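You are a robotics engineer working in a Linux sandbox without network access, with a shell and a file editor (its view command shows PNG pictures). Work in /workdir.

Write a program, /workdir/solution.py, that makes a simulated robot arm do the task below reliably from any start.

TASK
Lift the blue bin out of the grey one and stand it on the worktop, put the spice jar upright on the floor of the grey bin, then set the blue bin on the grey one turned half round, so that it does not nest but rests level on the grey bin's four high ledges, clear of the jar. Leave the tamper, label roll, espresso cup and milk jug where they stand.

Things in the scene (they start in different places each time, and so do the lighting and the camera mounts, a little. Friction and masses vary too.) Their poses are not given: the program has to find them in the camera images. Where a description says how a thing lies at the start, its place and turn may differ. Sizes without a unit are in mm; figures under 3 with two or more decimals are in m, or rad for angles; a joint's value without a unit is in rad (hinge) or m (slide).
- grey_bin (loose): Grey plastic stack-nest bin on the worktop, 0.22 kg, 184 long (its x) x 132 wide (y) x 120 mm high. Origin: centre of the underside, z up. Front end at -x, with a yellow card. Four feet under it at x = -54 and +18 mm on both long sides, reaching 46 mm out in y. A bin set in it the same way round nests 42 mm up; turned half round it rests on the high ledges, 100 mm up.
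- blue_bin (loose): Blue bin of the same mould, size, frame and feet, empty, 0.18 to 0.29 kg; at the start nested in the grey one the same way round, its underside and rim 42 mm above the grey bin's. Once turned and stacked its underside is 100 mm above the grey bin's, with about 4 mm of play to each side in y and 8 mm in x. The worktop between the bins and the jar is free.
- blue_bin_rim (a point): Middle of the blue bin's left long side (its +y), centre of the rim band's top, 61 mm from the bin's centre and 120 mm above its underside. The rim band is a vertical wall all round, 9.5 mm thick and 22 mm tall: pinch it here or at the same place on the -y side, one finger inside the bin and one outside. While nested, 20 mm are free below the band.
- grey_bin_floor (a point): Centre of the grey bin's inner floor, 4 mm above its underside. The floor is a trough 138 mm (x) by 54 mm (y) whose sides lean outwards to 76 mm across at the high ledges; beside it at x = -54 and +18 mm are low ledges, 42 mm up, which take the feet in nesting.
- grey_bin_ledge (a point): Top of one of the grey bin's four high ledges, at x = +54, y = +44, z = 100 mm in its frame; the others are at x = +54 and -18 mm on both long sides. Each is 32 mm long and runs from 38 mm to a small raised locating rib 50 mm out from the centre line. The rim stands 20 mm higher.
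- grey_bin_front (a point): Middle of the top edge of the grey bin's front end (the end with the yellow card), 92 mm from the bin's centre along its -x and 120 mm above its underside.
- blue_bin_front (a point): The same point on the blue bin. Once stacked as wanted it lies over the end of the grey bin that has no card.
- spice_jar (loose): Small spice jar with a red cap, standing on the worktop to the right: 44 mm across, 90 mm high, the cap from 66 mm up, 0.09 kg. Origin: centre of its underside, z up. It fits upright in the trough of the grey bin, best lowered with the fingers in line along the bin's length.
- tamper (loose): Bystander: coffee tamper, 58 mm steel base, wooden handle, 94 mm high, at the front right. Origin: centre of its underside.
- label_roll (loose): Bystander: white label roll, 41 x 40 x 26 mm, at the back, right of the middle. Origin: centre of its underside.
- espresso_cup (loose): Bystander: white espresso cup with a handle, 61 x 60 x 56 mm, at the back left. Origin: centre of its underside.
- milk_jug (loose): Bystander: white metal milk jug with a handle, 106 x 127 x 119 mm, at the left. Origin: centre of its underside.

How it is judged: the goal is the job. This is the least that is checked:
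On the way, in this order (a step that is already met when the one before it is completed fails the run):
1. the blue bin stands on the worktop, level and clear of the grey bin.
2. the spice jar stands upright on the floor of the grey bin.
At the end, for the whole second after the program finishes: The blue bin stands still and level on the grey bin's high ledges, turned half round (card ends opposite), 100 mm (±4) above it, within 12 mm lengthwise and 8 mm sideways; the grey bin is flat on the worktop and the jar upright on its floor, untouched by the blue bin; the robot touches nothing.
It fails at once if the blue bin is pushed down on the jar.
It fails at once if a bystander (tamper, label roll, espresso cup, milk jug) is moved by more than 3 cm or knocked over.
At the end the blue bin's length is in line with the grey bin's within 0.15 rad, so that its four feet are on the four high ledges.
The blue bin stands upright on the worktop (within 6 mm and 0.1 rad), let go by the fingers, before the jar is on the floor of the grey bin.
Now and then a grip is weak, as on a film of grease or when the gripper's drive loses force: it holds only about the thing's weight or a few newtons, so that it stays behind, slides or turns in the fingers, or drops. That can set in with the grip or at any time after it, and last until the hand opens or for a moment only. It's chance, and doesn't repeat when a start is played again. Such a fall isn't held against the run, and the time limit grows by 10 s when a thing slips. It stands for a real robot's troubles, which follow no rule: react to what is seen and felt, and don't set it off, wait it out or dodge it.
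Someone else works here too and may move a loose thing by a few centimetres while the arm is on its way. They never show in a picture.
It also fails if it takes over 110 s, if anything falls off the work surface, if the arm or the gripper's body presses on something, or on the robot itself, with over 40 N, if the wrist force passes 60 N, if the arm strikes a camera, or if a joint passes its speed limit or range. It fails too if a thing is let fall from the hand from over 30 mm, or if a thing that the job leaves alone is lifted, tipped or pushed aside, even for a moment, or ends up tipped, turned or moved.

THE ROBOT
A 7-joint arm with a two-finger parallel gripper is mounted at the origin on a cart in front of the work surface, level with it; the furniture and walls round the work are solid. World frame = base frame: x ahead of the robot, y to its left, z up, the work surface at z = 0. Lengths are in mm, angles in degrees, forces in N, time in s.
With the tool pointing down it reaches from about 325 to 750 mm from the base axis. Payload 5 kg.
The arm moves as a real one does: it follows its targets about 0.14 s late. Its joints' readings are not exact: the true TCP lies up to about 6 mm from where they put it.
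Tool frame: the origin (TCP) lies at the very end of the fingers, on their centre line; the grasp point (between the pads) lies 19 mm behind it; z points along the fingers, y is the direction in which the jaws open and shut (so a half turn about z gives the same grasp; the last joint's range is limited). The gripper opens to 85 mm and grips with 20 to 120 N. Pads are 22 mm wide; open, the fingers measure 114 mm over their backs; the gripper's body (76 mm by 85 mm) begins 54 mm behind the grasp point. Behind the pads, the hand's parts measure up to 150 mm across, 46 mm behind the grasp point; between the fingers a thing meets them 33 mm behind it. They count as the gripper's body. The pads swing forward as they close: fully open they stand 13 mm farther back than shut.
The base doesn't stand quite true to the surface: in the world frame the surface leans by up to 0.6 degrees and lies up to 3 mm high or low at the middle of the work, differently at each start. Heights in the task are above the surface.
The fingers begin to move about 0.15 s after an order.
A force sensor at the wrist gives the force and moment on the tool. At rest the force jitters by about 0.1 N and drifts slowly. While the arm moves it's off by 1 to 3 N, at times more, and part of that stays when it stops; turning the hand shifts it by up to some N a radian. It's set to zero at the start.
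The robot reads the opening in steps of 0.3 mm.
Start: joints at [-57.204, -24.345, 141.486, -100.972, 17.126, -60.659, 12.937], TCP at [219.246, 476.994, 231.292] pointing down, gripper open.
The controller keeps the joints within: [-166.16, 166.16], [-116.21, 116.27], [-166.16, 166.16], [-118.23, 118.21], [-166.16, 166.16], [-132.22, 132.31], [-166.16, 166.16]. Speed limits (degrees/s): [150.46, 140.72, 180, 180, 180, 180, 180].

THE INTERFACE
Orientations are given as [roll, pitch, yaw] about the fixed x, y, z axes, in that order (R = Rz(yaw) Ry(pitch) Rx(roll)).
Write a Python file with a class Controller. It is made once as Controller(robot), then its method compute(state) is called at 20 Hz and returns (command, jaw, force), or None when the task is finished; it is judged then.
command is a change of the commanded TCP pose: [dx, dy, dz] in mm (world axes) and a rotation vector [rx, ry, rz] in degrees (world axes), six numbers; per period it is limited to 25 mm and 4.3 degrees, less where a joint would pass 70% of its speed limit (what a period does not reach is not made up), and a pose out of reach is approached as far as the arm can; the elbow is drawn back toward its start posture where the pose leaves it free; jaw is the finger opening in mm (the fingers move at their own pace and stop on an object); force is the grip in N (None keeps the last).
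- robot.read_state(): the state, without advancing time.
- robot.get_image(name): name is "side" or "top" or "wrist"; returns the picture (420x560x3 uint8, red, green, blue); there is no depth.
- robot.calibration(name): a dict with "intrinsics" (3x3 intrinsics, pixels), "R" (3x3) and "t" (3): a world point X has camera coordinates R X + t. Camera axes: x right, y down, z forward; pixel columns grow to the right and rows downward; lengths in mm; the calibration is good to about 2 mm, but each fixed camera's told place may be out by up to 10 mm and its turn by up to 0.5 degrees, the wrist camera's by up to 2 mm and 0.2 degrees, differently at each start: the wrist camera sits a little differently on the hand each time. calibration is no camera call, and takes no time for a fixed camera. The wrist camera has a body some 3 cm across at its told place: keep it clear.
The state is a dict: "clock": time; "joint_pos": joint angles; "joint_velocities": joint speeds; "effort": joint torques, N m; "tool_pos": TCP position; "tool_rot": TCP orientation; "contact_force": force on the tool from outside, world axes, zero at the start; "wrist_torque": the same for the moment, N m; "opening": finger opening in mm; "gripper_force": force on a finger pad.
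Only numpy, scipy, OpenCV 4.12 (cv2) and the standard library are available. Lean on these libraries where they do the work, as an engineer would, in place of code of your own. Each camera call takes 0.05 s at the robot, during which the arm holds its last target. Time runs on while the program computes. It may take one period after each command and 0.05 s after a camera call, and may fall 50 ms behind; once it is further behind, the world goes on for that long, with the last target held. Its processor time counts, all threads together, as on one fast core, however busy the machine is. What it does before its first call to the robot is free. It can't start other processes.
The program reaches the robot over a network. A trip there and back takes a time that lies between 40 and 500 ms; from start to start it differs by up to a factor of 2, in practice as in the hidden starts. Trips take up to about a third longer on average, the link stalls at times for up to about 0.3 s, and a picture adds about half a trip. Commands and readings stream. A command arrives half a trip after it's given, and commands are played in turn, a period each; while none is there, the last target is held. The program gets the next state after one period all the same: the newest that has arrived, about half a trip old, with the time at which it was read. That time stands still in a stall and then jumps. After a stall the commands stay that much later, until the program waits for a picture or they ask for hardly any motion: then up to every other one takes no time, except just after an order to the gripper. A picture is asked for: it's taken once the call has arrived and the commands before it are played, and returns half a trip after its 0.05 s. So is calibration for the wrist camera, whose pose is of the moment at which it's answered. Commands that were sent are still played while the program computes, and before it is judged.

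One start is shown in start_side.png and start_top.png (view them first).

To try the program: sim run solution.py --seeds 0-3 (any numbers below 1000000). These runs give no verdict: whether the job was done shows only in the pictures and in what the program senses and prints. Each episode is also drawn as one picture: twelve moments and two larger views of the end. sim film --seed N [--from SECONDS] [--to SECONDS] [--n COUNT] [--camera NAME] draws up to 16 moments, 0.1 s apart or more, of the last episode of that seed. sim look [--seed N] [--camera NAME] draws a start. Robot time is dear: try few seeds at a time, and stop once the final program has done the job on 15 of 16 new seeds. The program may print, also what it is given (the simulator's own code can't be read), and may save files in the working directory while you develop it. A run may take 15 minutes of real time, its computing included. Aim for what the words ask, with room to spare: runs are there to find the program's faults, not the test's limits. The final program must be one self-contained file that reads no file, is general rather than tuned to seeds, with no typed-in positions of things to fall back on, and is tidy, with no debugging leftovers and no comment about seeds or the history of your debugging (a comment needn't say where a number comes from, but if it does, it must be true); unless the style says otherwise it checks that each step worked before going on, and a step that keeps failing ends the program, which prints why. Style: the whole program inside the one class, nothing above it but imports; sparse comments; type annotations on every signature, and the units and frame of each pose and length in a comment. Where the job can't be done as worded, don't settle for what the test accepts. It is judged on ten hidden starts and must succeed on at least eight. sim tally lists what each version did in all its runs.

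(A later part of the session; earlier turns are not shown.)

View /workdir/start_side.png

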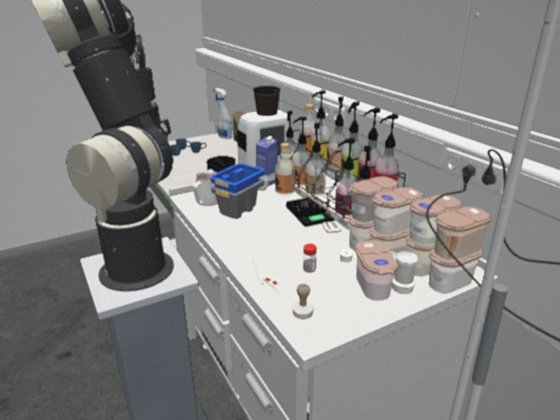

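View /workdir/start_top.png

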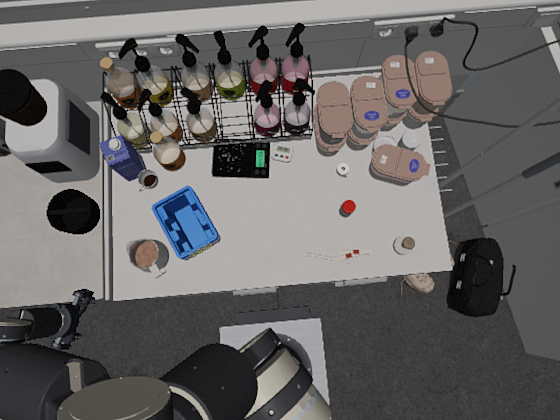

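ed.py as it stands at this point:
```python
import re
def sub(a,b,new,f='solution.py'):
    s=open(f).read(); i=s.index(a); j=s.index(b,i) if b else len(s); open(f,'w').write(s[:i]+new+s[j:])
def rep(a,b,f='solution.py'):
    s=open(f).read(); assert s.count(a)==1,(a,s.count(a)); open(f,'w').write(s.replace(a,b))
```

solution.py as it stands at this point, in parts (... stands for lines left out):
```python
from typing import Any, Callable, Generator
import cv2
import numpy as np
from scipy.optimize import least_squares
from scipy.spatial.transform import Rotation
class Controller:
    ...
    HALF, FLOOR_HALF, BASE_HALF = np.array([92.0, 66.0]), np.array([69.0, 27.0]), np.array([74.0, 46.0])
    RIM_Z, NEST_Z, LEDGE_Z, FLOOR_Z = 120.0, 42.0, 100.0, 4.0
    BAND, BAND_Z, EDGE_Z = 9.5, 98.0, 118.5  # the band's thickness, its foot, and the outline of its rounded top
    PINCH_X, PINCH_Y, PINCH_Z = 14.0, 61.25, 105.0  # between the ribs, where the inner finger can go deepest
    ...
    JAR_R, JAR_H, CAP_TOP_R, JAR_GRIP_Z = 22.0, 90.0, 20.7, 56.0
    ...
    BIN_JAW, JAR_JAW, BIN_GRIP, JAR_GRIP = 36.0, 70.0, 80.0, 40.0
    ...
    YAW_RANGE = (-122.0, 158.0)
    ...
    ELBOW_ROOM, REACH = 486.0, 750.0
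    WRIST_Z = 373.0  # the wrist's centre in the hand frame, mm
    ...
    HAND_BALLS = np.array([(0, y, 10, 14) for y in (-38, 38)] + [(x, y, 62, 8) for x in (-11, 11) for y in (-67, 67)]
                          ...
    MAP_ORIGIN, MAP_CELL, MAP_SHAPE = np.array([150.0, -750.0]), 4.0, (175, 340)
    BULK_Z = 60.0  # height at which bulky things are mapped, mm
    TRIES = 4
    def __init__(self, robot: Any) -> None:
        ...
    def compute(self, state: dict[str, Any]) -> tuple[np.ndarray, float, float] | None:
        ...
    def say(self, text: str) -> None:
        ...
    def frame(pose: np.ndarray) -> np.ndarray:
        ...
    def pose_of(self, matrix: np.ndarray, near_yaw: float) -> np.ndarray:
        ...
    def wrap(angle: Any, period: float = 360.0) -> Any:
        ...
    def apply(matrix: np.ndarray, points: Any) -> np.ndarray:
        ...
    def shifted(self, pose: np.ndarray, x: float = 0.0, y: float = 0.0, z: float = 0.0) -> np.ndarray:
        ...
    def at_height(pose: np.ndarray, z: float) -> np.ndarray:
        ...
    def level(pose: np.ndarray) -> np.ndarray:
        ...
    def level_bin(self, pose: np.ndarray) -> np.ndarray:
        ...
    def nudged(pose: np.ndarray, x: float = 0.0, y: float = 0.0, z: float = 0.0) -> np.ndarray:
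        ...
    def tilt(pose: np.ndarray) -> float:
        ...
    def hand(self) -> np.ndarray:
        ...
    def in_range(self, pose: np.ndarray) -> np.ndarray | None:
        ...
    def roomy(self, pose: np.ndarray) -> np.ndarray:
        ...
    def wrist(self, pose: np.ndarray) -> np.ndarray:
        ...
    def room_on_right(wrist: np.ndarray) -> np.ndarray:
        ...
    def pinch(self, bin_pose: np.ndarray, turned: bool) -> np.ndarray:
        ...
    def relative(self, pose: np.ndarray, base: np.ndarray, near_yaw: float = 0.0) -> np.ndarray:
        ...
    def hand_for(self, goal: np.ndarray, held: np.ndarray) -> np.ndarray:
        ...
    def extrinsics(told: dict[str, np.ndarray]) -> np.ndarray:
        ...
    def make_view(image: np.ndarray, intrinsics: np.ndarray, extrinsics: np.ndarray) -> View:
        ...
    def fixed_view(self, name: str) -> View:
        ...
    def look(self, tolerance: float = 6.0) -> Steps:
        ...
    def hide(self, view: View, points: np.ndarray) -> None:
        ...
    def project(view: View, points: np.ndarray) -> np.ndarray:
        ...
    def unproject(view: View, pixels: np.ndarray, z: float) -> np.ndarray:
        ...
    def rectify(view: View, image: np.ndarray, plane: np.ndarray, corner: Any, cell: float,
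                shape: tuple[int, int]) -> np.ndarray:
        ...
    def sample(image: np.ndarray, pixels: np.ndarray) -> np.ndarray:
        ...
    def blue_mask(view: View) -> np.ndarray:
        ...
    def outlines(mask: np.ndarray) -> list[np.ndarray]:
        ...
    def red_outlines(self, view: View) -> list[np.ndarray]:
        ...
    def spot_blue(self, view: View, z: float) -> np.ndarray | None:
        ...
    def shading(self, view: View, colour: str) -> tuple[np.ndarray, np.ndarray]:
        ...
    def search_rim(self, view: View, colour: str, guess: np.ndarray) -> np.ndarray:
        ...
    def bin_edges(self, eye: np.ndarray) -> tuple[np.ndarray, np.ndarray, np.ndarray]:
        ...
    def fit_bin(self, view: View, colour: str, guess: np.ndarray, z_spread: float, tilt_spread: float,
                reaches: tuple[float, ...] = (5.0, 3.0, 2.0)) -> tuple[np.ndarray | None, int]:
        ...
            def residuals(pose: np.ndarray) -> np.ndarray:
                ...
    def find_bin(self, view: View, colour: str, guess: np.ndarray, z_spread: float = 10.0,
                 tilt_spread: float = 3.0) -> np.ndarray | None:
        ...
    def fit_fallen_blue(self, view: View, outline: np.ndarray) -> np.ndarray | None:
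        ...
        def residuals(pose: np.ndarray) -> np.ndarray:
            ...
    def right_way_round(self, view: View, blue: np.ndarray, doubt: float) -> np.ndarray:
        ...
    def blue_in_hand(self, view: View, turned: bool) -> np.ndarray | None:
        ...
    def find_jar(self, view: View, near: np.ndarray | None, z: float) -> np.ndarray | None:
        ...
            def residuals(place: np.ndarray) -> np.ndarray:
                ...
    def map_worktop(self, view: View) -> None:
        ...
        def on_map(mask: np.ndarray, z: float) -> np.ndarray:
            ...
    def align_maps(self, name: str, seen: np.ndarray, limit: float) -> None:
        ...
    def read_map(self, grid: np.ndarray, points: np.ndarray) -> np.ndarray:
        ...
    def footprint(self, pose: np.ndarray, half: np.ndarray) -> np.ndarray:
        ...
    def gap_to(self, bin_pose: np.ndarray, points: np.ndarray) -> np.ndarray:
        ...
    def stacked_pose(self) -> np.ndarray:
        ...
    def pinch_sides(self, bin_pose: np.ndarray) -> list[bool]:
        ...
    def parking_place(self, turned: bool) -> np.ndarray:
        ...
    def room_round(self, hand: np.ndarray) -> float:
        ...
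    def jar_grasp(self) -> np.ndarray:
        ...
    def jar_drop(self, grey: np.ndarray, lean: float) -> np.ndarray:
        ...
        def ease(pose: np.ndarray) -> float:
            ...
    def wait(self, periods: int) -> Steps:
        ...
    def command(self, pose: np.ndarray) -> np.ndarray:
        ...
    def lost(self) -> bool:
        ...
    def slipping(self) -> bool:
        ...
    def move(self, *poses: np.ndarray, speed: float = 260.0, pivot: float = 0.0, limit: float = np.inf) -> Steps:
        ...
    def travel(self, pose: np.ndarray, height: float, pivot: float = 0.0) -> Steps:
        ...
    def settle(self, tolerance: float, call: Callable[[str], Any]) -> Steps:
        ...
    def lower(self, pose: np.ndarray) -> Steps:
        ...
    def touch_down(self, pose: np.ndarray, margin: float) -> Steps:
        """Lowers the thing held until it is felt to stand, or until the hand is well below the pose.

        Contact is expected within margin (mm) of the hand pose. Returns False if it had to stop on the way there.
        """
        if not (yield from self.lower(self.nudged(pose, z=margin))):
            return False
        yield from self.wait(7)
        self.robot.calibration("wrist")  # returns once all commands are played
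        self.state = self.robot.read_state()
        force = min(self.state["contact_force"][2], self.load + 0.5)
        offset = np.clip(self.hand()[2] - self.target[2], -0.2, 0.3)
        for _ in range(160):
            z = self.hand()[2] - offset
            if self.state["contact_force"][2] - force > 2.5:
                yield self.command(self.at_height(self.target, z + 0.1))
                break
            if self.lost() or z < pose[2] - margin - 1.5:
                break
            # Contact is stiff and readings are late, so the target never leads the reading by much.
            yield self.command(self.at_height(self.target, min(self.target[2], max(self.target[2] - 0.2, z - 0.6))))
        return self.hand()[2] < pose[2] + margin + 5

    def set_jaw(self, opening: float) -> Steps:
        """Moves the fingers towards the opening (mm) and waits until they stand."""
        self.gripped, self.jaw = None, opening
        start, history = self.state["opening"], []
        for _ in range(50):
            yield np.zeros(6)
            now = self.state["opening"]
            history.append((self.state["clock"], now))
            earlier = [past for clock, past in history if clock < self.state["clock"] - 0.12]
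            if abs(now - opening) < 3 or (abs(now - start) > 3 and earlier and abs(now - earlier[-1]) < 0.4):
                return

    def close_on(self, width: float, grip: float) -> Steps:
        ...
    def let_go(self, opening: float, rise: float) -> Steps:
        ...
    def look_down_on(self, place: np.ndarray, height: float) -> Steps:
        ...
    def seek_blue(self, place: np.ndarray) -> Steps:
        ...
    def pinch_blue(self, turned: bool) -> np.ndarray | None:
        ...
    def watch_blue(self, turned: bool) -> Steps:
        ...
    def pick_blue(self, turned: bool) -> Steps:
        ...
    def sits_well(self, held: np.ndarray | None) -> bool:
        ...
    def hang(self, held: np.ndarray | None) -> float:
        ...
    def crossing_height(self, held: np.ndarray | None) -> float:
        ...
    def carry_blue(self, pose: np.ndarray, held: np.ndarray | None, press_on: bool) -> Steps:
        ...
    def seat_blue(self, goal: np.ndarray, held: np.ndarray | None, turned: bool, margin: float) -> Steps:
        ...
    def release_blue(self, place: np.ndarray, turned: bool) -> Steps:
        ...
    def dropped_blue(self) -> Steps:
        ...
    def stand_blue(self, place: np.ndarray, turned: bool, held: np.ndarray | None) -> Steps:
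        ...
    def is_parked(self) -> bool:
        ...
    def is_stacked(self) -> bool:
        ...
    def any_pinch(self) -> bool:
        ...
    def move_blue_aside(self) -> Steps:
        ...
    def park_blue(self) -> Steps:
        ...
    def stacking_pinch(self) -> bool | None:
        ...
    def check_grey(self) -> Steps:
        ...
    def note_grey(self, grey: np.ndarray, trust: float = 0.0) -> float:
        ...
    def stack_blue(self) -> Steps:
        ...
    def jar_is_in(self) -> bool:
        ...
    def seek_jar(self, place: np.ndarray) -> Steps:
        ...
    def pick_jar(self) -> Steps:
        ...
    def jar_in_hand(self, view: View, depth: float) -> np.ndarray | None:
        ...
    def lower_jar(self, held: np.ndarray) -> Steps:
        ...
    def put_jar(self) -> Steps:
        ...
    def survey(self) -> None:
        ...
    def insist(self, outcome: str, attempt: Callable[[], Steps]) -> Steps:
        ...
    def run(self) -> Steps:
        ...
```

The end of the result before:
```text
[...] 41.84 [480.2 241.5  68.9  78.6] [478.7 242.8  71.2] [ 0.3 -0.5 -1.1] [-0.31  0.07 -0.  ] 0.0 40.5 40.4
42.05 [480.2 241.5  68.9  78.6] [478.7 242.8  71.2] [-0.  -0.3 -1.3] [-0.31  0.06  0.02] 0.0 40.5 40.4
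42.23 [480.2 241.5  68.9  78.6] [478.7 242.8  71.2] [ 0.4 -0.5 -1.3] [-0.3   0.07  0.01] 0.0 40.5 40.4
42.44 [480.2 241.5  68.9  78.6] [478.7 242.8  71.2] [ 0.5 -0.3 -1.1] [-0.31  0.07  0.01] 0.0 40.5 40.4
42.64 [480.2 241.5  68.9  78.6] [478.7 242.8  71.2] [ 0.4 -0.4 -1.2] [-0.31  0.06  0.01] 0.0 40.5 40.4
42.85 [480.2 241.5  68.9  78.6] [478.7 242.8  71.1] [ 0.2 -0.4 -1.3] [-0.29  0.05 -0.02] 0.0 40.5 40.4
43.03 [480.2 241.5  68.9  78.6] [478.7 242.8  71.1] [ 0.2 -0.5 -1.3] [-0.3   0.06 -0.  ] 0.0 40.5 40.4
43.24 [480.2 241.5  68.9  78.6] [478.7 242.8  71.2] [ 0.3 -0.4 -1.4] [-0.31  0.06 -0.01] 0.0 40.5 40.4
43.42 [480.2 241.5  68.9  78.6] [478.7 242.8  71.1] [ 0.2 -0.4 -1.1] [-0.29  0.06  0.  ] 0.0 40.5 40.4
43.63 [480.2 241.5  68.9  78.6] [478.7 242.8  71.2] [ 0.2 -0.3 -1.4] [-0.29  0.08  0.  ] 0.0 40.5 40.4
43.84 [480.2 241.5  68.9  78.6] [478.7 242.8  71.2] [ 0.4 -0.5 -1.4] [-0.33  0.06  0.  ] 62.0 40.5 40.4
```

```bash
cd /workdir && python3 - <<'E'
from ed import *
sub('''        yield from self.wait(7)
        self.robot.calibration("wrist")  # returns''','''    def set_jaw(''','''        yield from self.wait(7)
        offset, idle = np.clip(self.shortfall(), -0.2, 0.3), 0
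        force = min(self.state["contact_force"][2], self.load + 0.5)
        for _ in range(200):
            if idle > 14:
                offset, idle = self.shortfall(), 0
            z = self.hand()[2] - offset
            if self.state["contact_force"][2] - force > 2.5:
                yield self.command(self.at_height(self.target, z + 0.1))
                return z < pose[2] + margin + 5
            if self.lost() or z < pose[2] - margin - 1.5 - offset:
                return True
            # Contact is stiff and readings are late, so the target never leads the reading by much.
            step = np.clip(self.target[2] - z + 0.6, 0.0, 0.2)
            idle = idle + 1 if step < 0.03 else 0
            yield self.command(self.nudged(self.target, z=-step))
        return False

    def shortfall(self) -> float:
        """How far (mm) the hand stays above its target once all commands are played."""
        self.robot.calibration("wrist")
        self.state = self.robot.read_state()
        return self.hand()[2] - self.target[2]

''')
rep('''if self.lost() or z < pose[2] - margin - 1.5 - offset:''','''if self.lost() or self.hand()[2] < pose[2] - margin - 1.5:''')
E
sed -n '/def touch_down/,/def set_jaw/p' solution.py; sim run solution.py --seeds 65,112-114
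```

```text
    def touch_down(self, pose: np.ndarray, margin: float) -> Steps:
        """Lowers the thing held until it is felt to stand, or until the hand is well below the pose.

        Contact is expected within margin (mm) of the hand pose. Returns False if it had to stop on the way there.
        """
        if not (yield from self.lower(self.nudged(pose, z=margin))):
            return False
        yield from self.wait(7)
        offset, idle = np.clip(self.shortfall(), -0.2, 0.3), 0
        force = min(self.state["contact_force"][2], self.load + 0.5)
        for _ in range(200):
            if idle > 14:
                offset, idle = self.shortfall(), 0
            z = self.hand()[2] - offset
            if self.state["contact_force"][2] - force > 2.5:
                yield self.command(self.at_height(self.target, z + 0.1))
                return z < pose[2] + margin + 5
            if self.lost() or self.hand()[2] < pose[2] - margin - 1.5:
                return True
            # Contact is stiff and readings are late, so the target never leads the reading by much.
            step = np.clip(self.target[2] - z + 0.6, 0.0, 0.2)
            idle = idle + 1 if step < 0.03 else 0
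            yield self.command(self.nudged(self.target, z=-step))
        return False

    def shortfall(self) -> float:
        """How far (mm) the hand stays above its target once all commands are played."""
        self.robot.calibration("wrist")
        self.state = self.robot.read_state()
        return self.hand()[2] - self.target[2]

    def set_jaw(self, opening: float) -> Steps:
seed 65: ran (64.03 s, 0.38 s of it while the program computed)
  peaks (forces smoothed over 0.04 s; joint_speed as a share of its limit): {'wrist_N': 29.66, 'joint_speed': 0.66}; upsets: ['spice_jar was moved 23 mm at 21.7 s']
  printed:
     18.9 s  the blue bin stands on the worktop
     42.7 s  the jar stands in the grey bin
     62.6 s  the blue bin rests on the ledges
     62.6 s  seen in the grey bin's frame: x 0.3, y 0.4, z 100.0 mm, turned 180.1 degrees
seed 112: ran (64.13 s, 0.44 s of it while the program computed)
  peaks (forces smoothed over 0.04 s; joint_speed as a share of its limit): {'wrist_N': 19.8, 'joint_speed': 0.57}
  printed:
     21.8 s  the blue bin stands on the worktop
     43.0 s  the jar stands in the grey bin
     62.7 s  the blue bin rests on the ledges
     62.7 s  seen in the grey bin's frame: x -0.5, y 0.5, z 100.5 mm, turned 180.0 degrees
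seed 113: ran (93.07 s, 0.72 s of it while the program computed)
  peaks (forces smoothed over 0.04 s; joint_speed as a share of its limit): {'wrist_N': 12.22, 'joint_speed': 0.49}
  printed:
     21.6 s  the blue bin stands on the worktop
     43.5 s  the jar stands in the grey bin
     72.0 s  the blue bin could not be brought on to the ledges
     91.7 s  the blue bin rests on the ledges
     91.7 s  seen in the grey bin's frame: x -0.4, y 1.0, z 101.5 mm, turned 179.9 degrees
seed 114: ran (58.16 s, 0.33 s of it while the program computed)
  peaks (forces smoothed over 0.04 s; joint_speed as a share of its limit): {'wrist_N': 10.77, 'joint_speed': 0.53}
  printed:
     17.2 s  the blue bin stands on the worktop
     37.5 s  the jar stands in the grey bin
     56.8 s  the blue bin rests on the ledges
     56.8 s  seen in the grey bin's frame: x 0.0, y 1.5, z 101.1 mm, turned 180.1 degrees
seed 65 drawn, picture: /workdir/pics/film_46_65.png
seed 112 drawn, picture: /workdir/pics/film_46_112.png
seed 113 drawn, picture: /workdir/pics/film_46_113.png
seed 114 drawn, picture: /workdir/pics/film_46_114.png
4 run
```

```bash
cd /workdir && sim film --seed 113 --from 50 --to 70 --n 16 --camera wrist; sim tally | tail -3
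```

View /workdir/pics/film_46_113.png

```text
picture: /workdir/pics/part_8_113.png
version 13, dev.py: 1 runs, on seeds 109; peak wrist force 45 N, highest fall 0 mm, largest shift of a thing to be left alone 0 mm
version 14, dev.py: 4 runs, on seeds 34,39,65,109; peak wrist force 26 N, highest fall 2 mm, largest shift of a thing to be left alone 0 mm
version 15, solution.py as it stands: 4 runs, on seeds 65,112-114; peak wrist force 30 N, highest fall 2 mm, largest shift of a thing to be left alone 0 mm
```

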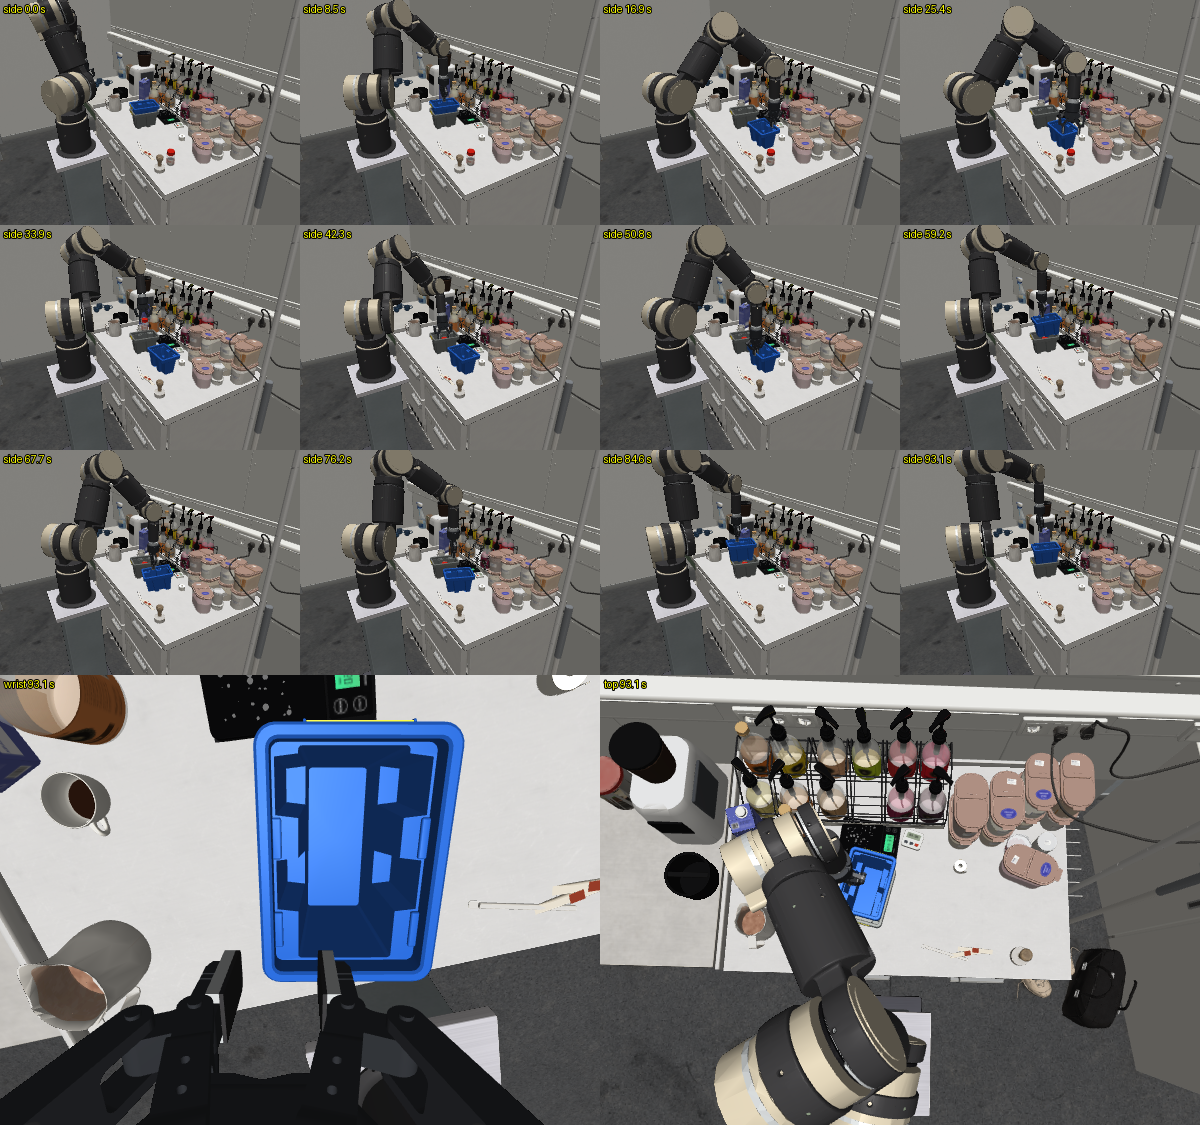

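View /workdir/pics/part_8_113.png

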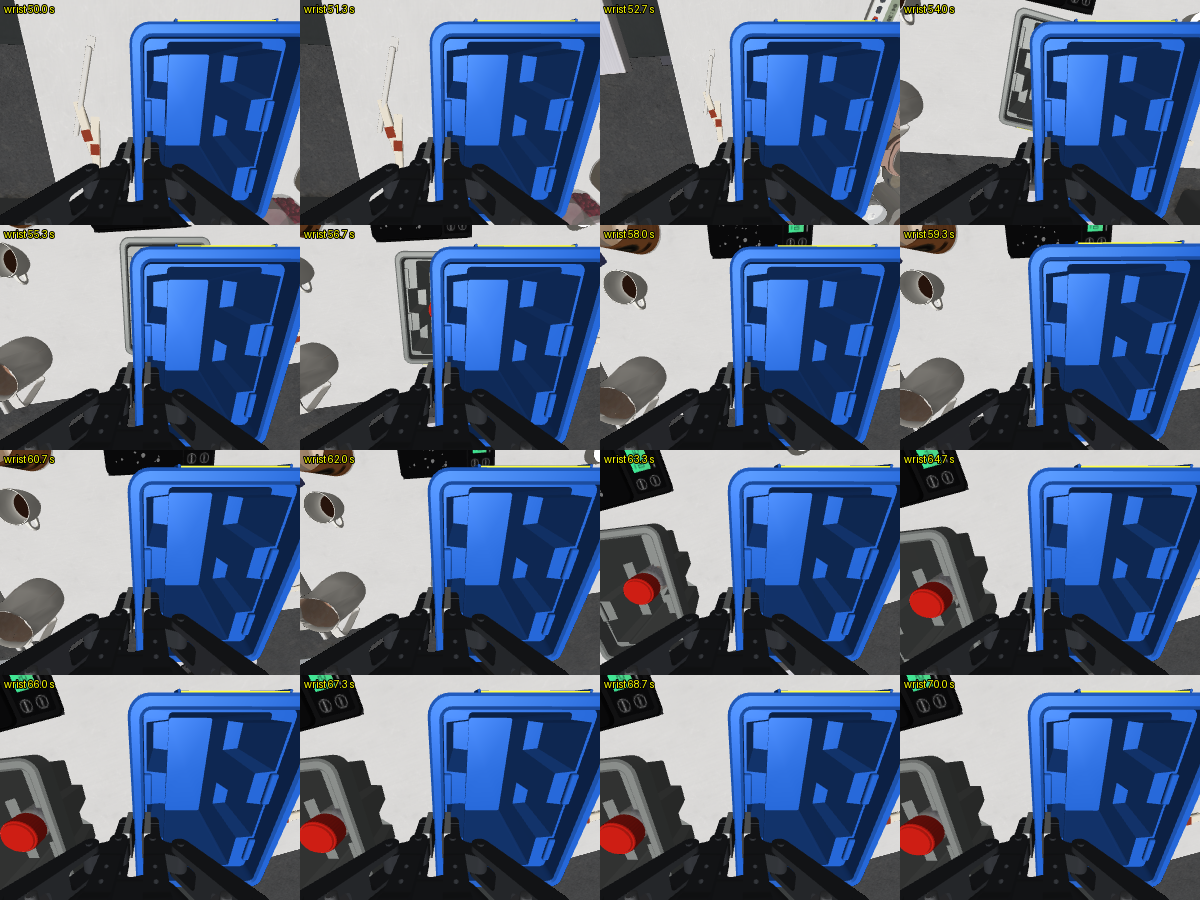

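```bash
cd /workdir && md5sum solution.py; sim run solution.py --seeds 115-118
```

```text
2c12c7de45251ba0c10dc1d6ea61229c  solution.py
seed 115: ran (58.19 s, 0.32 s of it while the program computed)
  peaks (forces smoothed over 0.04 s; joint_speed as a share of its limit): {'wrist_N': 27.94, 'joint_speed': 0.5}
  printed:
     18.3 s  the blue bin stands on the worktop
     37.4 s  the jar stands in the grey bin
     56.8 s  the blue bin rests on the ledges
     56.8 s  seen in the grey bin's frame: x 0.3, y 0.6, z 100.3 mm, turned 180.2 degrees
seed 116: ran (59.92 s, 0.37 s of it while the program computed)
  peaks (forces smoothed over 0.04 s; joint_speed as a share of its limit): {'wrist_N': 20.1, 'joint_speed': 0.41}
  printed:
     19.3 s  the blue bin stands on the worktop
     41.9 s  the jar stands in the grey bin
     58.5 s  the blue bin rests on the ledges
     58.5 s  seen in the grey bin's frame: x -0.3, y 0.1, z 101.1 mm, turned 180.2 degrees
seed 117: ran (56.45 s, 0.28 s of it while the program computed)
  peaks (forces smoothed over 0.04 s; joint_speed as a share of its limit): {'wrist_N': 20.16, 'joint_speed': 0.42}; upsets: ['spice_jar was moved 29 mm at 10.8 s']
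  printed:
     18.2 s  the blue bin stands on the worktop
     37.4 s  the jar stands in the grey bin
     55.1 s  the blue bin rests on the ledges
     55.1 s  seen in the grey bin's frame: x -0.1, y 0.3, z 99.5 mm, turned 180.1 degrees
seed 118: ran (64.98 s, 0.29 s of it while the program computed)
  peaks (forces smoothed over 0.04 s; joint_speed as a share of its limit): {'wrist_N': 15.31, 'joint_speed': 0.56}; upsets: ['spice_jar was moved 15 mm at 11.8 s']
  printed:
     19.2 s  the blue bin stands on the worktop
     37.5 s  the jar stands in the grey bin
     46.8 s  no firm grip on the blue bin
     63.6 s  the blue bin rests on the ledges
     63.6 s  seen in the grey bin's frame: x 0.0, y -0.0, z 101.0 mm, turned 180.1 degrees
seed 115 drawn, picture: /workdir/pics/film_50_115.png
seed 116 drawn, picture: /workdir/pics/film_50_116.png
seed 117 drawn, picture: /workdir/pics/film_50_117.png
seed 118 drawn, picture: /workdir/pics/film_50_118.png
4 run
```

```bash
cd /workdir && sim run solution.py --seeds 119-122
```

```text
seed 119: ran (66.33 s, 0.34 s of it while the program computed)
  peaks (forces smoothed over 0.04 s; joint_speed as a share of its limit): {'wrist_N': 18.2, 'joint_speed': 0.44}; upsets: ['spice_jar was moved 27 mm at 21.9 s']
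  printed:
     19.5 s  the blue bin stands on the worktop
     27.8 s  the jar slid in the fingers
     46.4 s  the jar stands in the grey bin
     64.9 s  the blue bin rests on the ledges
     64.9 s  seen in the grey bin's frame: x -0.3, y 0.5, z 99.6 mm, turned 180.2 degrees
seed 120: ran (68.22 s, 0.35 s of it while the program computed)
  peaks (forces smoothed over 0.04 s; joint_speed as a share of its limit): {'wrist_N': 34.17, 'joint_speed': 0.47}
  printed:
     19.4 s  the blue bin stands on the worktop
     40.5 s  the jar stands in the grey bin
     49.6 s  the blue bin slid in the fingers
     66.8 s  the blue bin rests on the ledges
     66.8 s  seen in the grey bin's frame: x 0.1, y -0.1, z 99.6 mm, turned 179.9 degrees
seed 121: ran (61.13 s, 0.37 s of it while the program computed)
  peaks (forces smoothed over 0.04 s; joint_speed as a share of its limit): {'wrist_N': 15.77, 'joint_speed': 0.55}; upsets: ['spice_jar was moved 15 mm at 22.6 s']
  printed:
     20.8 s  the blue bin stands on the worktop
     39.6 s  the jar stands in the grey bin
     59.7 s  the blue bin rests on the ledges
     59.7 s  seen in the grey bin's frame: x 0.6, y 0.1, z 100.3 mm, turned 180.0 degrees
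seed 122: ran (59.93 s, 0.34 s of it while the program computed)
  peaks (forces smoothed over 0.04 s; joint_speed as a share of its limit): {'wrist_N': 16.95, 'joint_speed': 0.4}; upsets: ['spice_jar was moved 25 mm at 23.3 s']
  printed:
     20.0 s  the blue bin stands on the worktop
     40.6 s  the jar stands in the grey bin
     58.6 s  the blue bin rests on the ledges
     58.6 s  seen in the grey bin's frame: x -0.4, y 1.0, z 100.4 mm, turned 180.1 degrees
seed 119 drawn, picture: /workdir/pics/film_54_119.png
seed 120 drawn, picture: /workdir/pics/film_54_120.png
seed 121 drawn, picture: /workdir/pics/film_54_121.png
seed 122 drawn, picture: /workdir/pics/film_54_122.png
4 run
```

```bash
cd /workdir && sim run solution.py --seeds 123-127; sim tally | tail -1
```

```text
seed 123: ran (72.11 s, 0.46 s of it while the program computed)
  peaks (forces smoothed over 0.04 s; joint_speed as a share of its limit): {'wrist_N': 18.65, 'joint_speed': 0.31}; upsets: ['spice_jar was moved 18 mm at 20.0 s']
  printed:
     18.0 s  the blue bin stands on the worktop
     27.0 s  the jar slid in the fingers
     43.9 s  the jar stands in the grey bin
     53.0 s  the blue bin slid in the fingers
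     70.7 s  the blue bin rests on the ledges
     70.7 s  seen in the grey bin's frame: x 0.4, y 0.9, z 99.7 mm, turned 180.2 degrees
seed 124: ran (84.28 s, 0.36 s of it while the program computed)
  peaks (forces smoothed over 0.04 s; joint_speed as a share of its limit): {'wrist_N': 15.46, 'joint_speed': 0.45}
  printed:
      8.9 s  the blue bin slid in the fingers
     27.3 s  the blue bin stands on the worktop
     48.7 s  the jar stands in the grey bin
     66.8 s  the grip on the blue bin weakened
     82.9 s  the blue bin rests on the ledges
     82.9 s  seen in the grey bin's frame: x 0.7, y -0.6, z 100.5 mm, turned 180.1 degrees
seed 125: ran (60.16 s, 0.37 s of it while the program computed)
  peaks (forces smoothed over 0.04 s; joint_speed as a share of its limit): {'wrist_N': 14.01, 'joint_speed': 0.57}; upsets: ['spice_jar was moved 32 mm at 21.2 s']
  printed:
     19.0 s  the blue bin stands on the worktop
     38.4 s  the jar stands in the grey bin
     58.8 s  the blue bin rests on the ledges
     58.8 s  seen in the grey bin's frame: x 0.4, y 0.2, z 100.5 mm, turned 180.0 degrees
seed 126: ran (66.11 s, 0.35 s of it while the program computed)
  peaks (forces smoothed over 0.04 s; joint_speed as a share of its limit): {'wrist_N': 34.3, 'joint_speed': 0.5}; upsets: ['spice_jar was moved 18 mm at 20.3 s']
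  printed:
     17.8 s  the blue bin stands on the worktop
     38.4 s  the jar stands in the grey bin
     47.6 s  the blue bin slid in the fingers
     64.7 s  the blue bin rests on the ledges
     64.7 s  seen in the grey bin's frame: x 0.6, y 0.8, z 100.6 mm, turned 180.1 degrees
seed 127: ran (59.7 s, 0.38 s of it while the program computed)
  peaks (forces smoothed over 0.04 s; joint_speed as a share of its limit): {'wrist_N': 29.08, 'joint_speed': 0.5}
  printed:
     19.2 s  the blue bin stands on the worktop
     38.8 s  the jar stands in the grey bin
     58.3 s  the blue bin rests on the ledges
     58.3 s  seen in the grey bin's frame: x -0.6, y -0.7, z 99.0 mm, turned 180.0 degrees
seed 123 drawn, picture: /workdir/pics/film_59_123.png
seed 124 drawn, picture: /workdir/pics/film_59_124.png
seed 125 drawn, picture: /workdir/pics/film_59_125.png
seed 126 drawn, picture: /workdir/pics/film_59_126.png
seed 127 drawn, picture: /workdir/pics/film_59_127.png
5 run
version 15, solution.py as it stands: 17 runs, on seeds 65,112-127; peak wrist force 34 N, highest fall 2 mm, largest shift of a thing to be left alone 0 mm
```

```bash
cd /workdir && python3 - <<'E'
import cv2,glob,numpy as np
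T=[];S=[]
for s in range(112,128):
    im=cv2.imread(sorted(glob.glob(f'pics/film_*_{s}.png'))[-1])
    t=im[675:1125,600:1200][130:340,100:490]; t=cv2.resize(t,(420,226))
    side=cv2.resize(im[450:675,900:1200][60:180,90:230],(264,226),interpolation=cv2.INTER_CUBIC)
    x=np.hstack([side,t]); cv2.putText(x,str(s),(4,20),0,.7,(255,0,255),2); T.append(x)
T+= [T[0]*0]*2
cv2.imwrite('m.png',np.vstack([np.hstack(T[i:i+3]) for i in range(0,18,3)]))
E
md5sum solution.py; awk 'length>120' solution.py | wc -l; grep -n -i "seed\b\|debug\|open(\|print(" solution.py; python3 - <<'E'
import ast
t=ast.parse(open('/workdir/solution.py').read())
print([type(n).__name__ for n in t.body])
F=[n for n in ast.walk(t) if isinstance(n,ast.FunctionDef)]
print('unannotated',[f.name for f in F if f.returns is None or any(a.annotation is None and a.arg!='self' for a in f.args.args)])
src=open('/workdir/solution.py').read()
print('unused',[f.name for f in F if src.count(f.name)<2])
E
```

View /workdir/m.png

```text
2c12c7de45251ba0c10dc1d6ea61229c  solution.py
0
72:        print(f"{self.state['clock']:5.1f} s  {text}")
498:    def footprint(self, pose: np.ndarray, half: np.ndarray) -> np.ndarray:
532:            rim, base = (places[:, None] + self.footprint(pose, half) for half in (self.HALF, self.BASE_HALF))
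885:                and self.gap_to(self.grey, self.footprint(self.blue, self.HALF)).min() > 12)
['ImportFrom', 'Import', 'Import', 'ImportFrom', 'ImportFrom', 'ClassDef']
unannotated []
unused ['__init__', 'compute']
```

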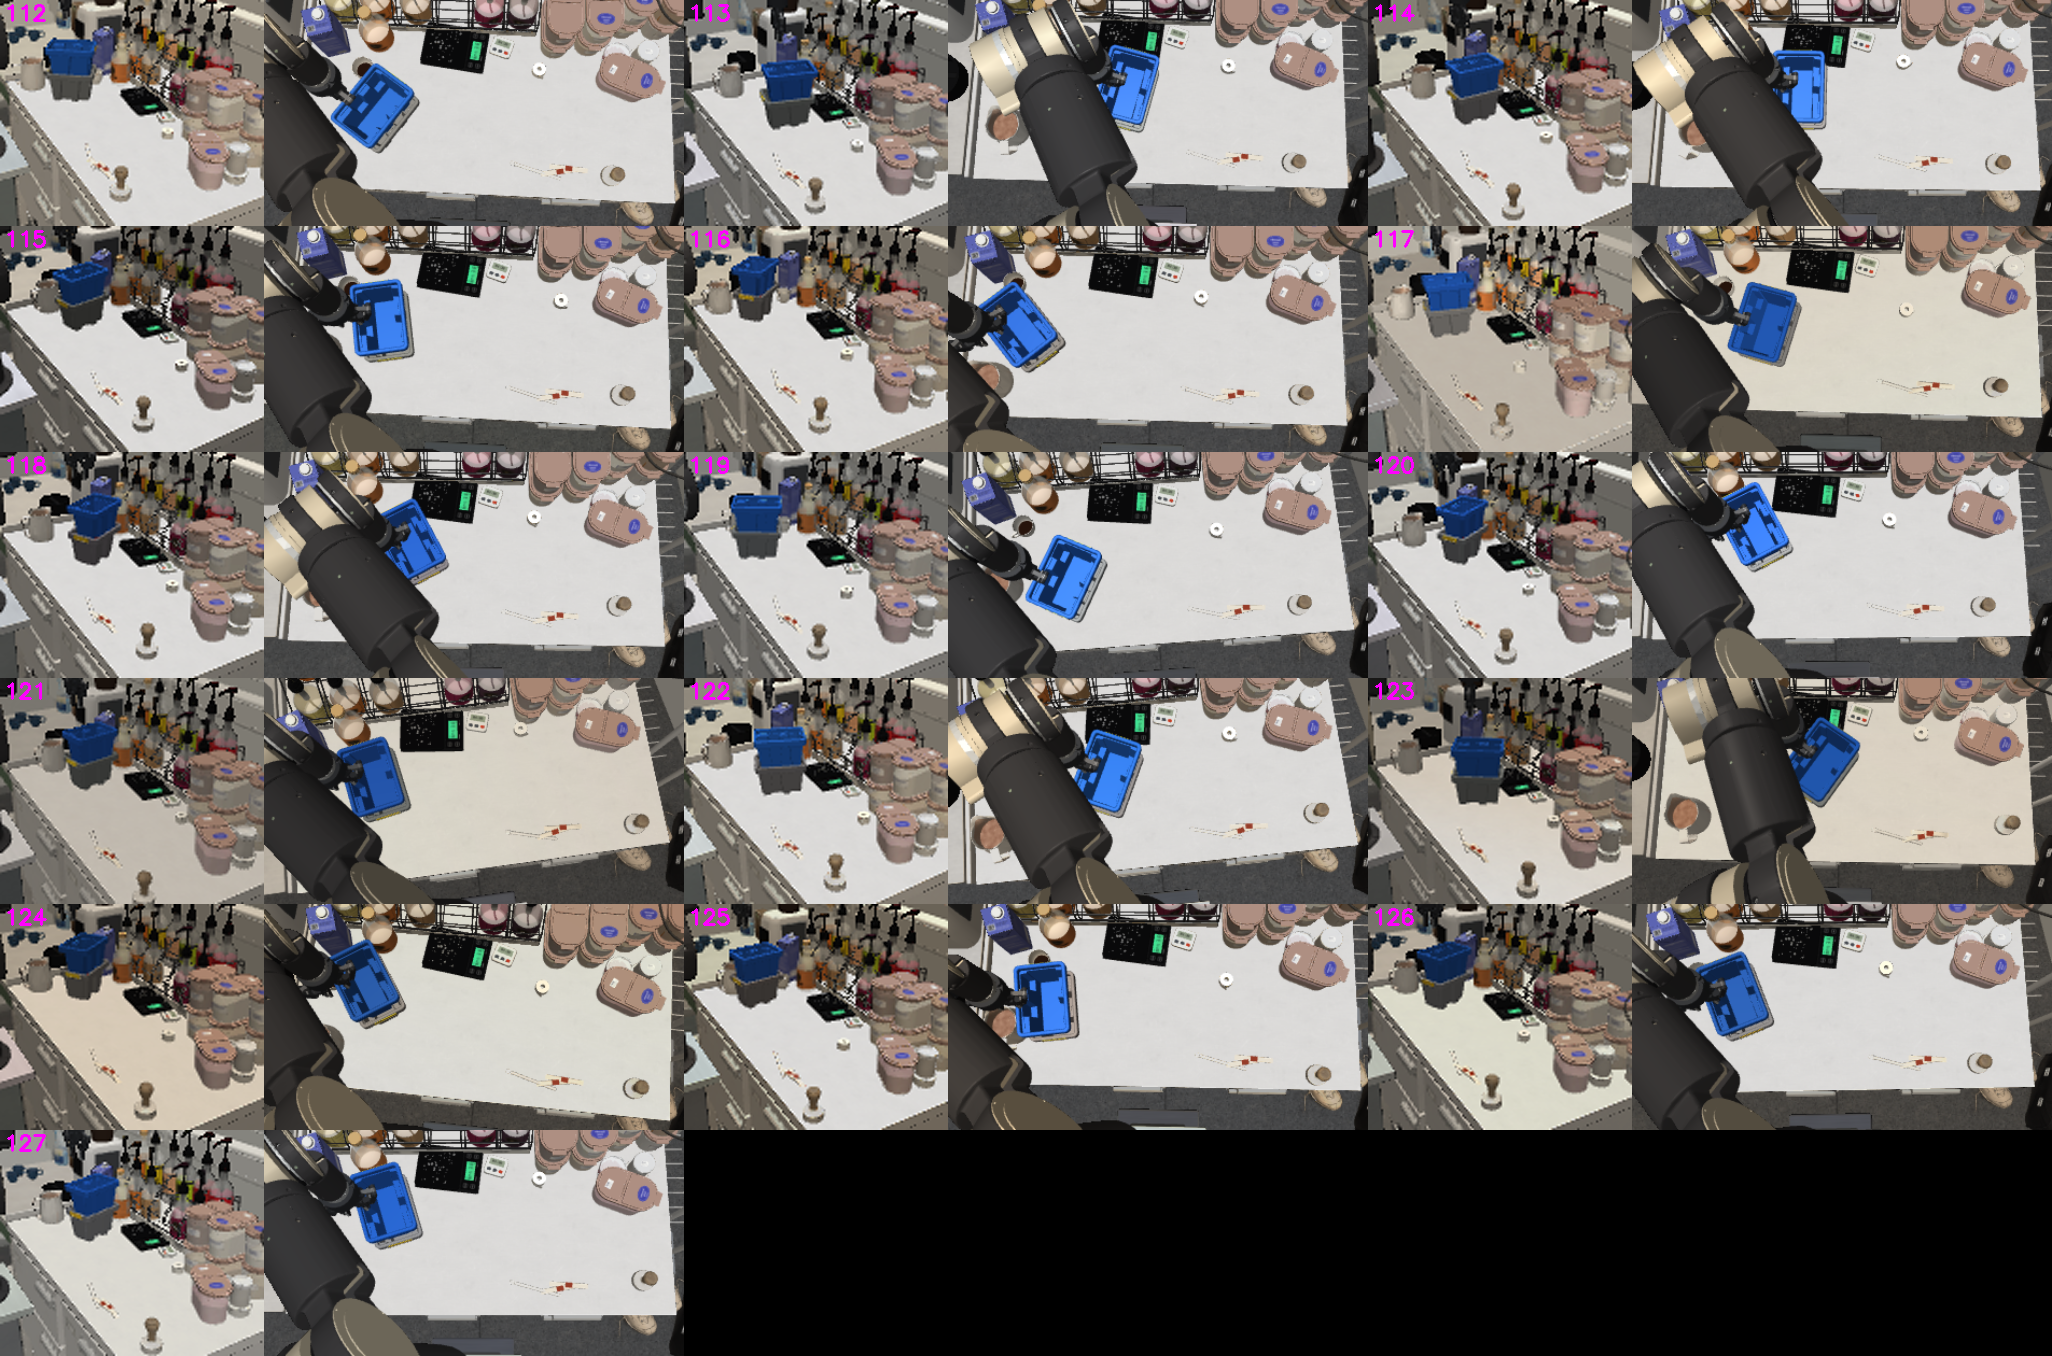

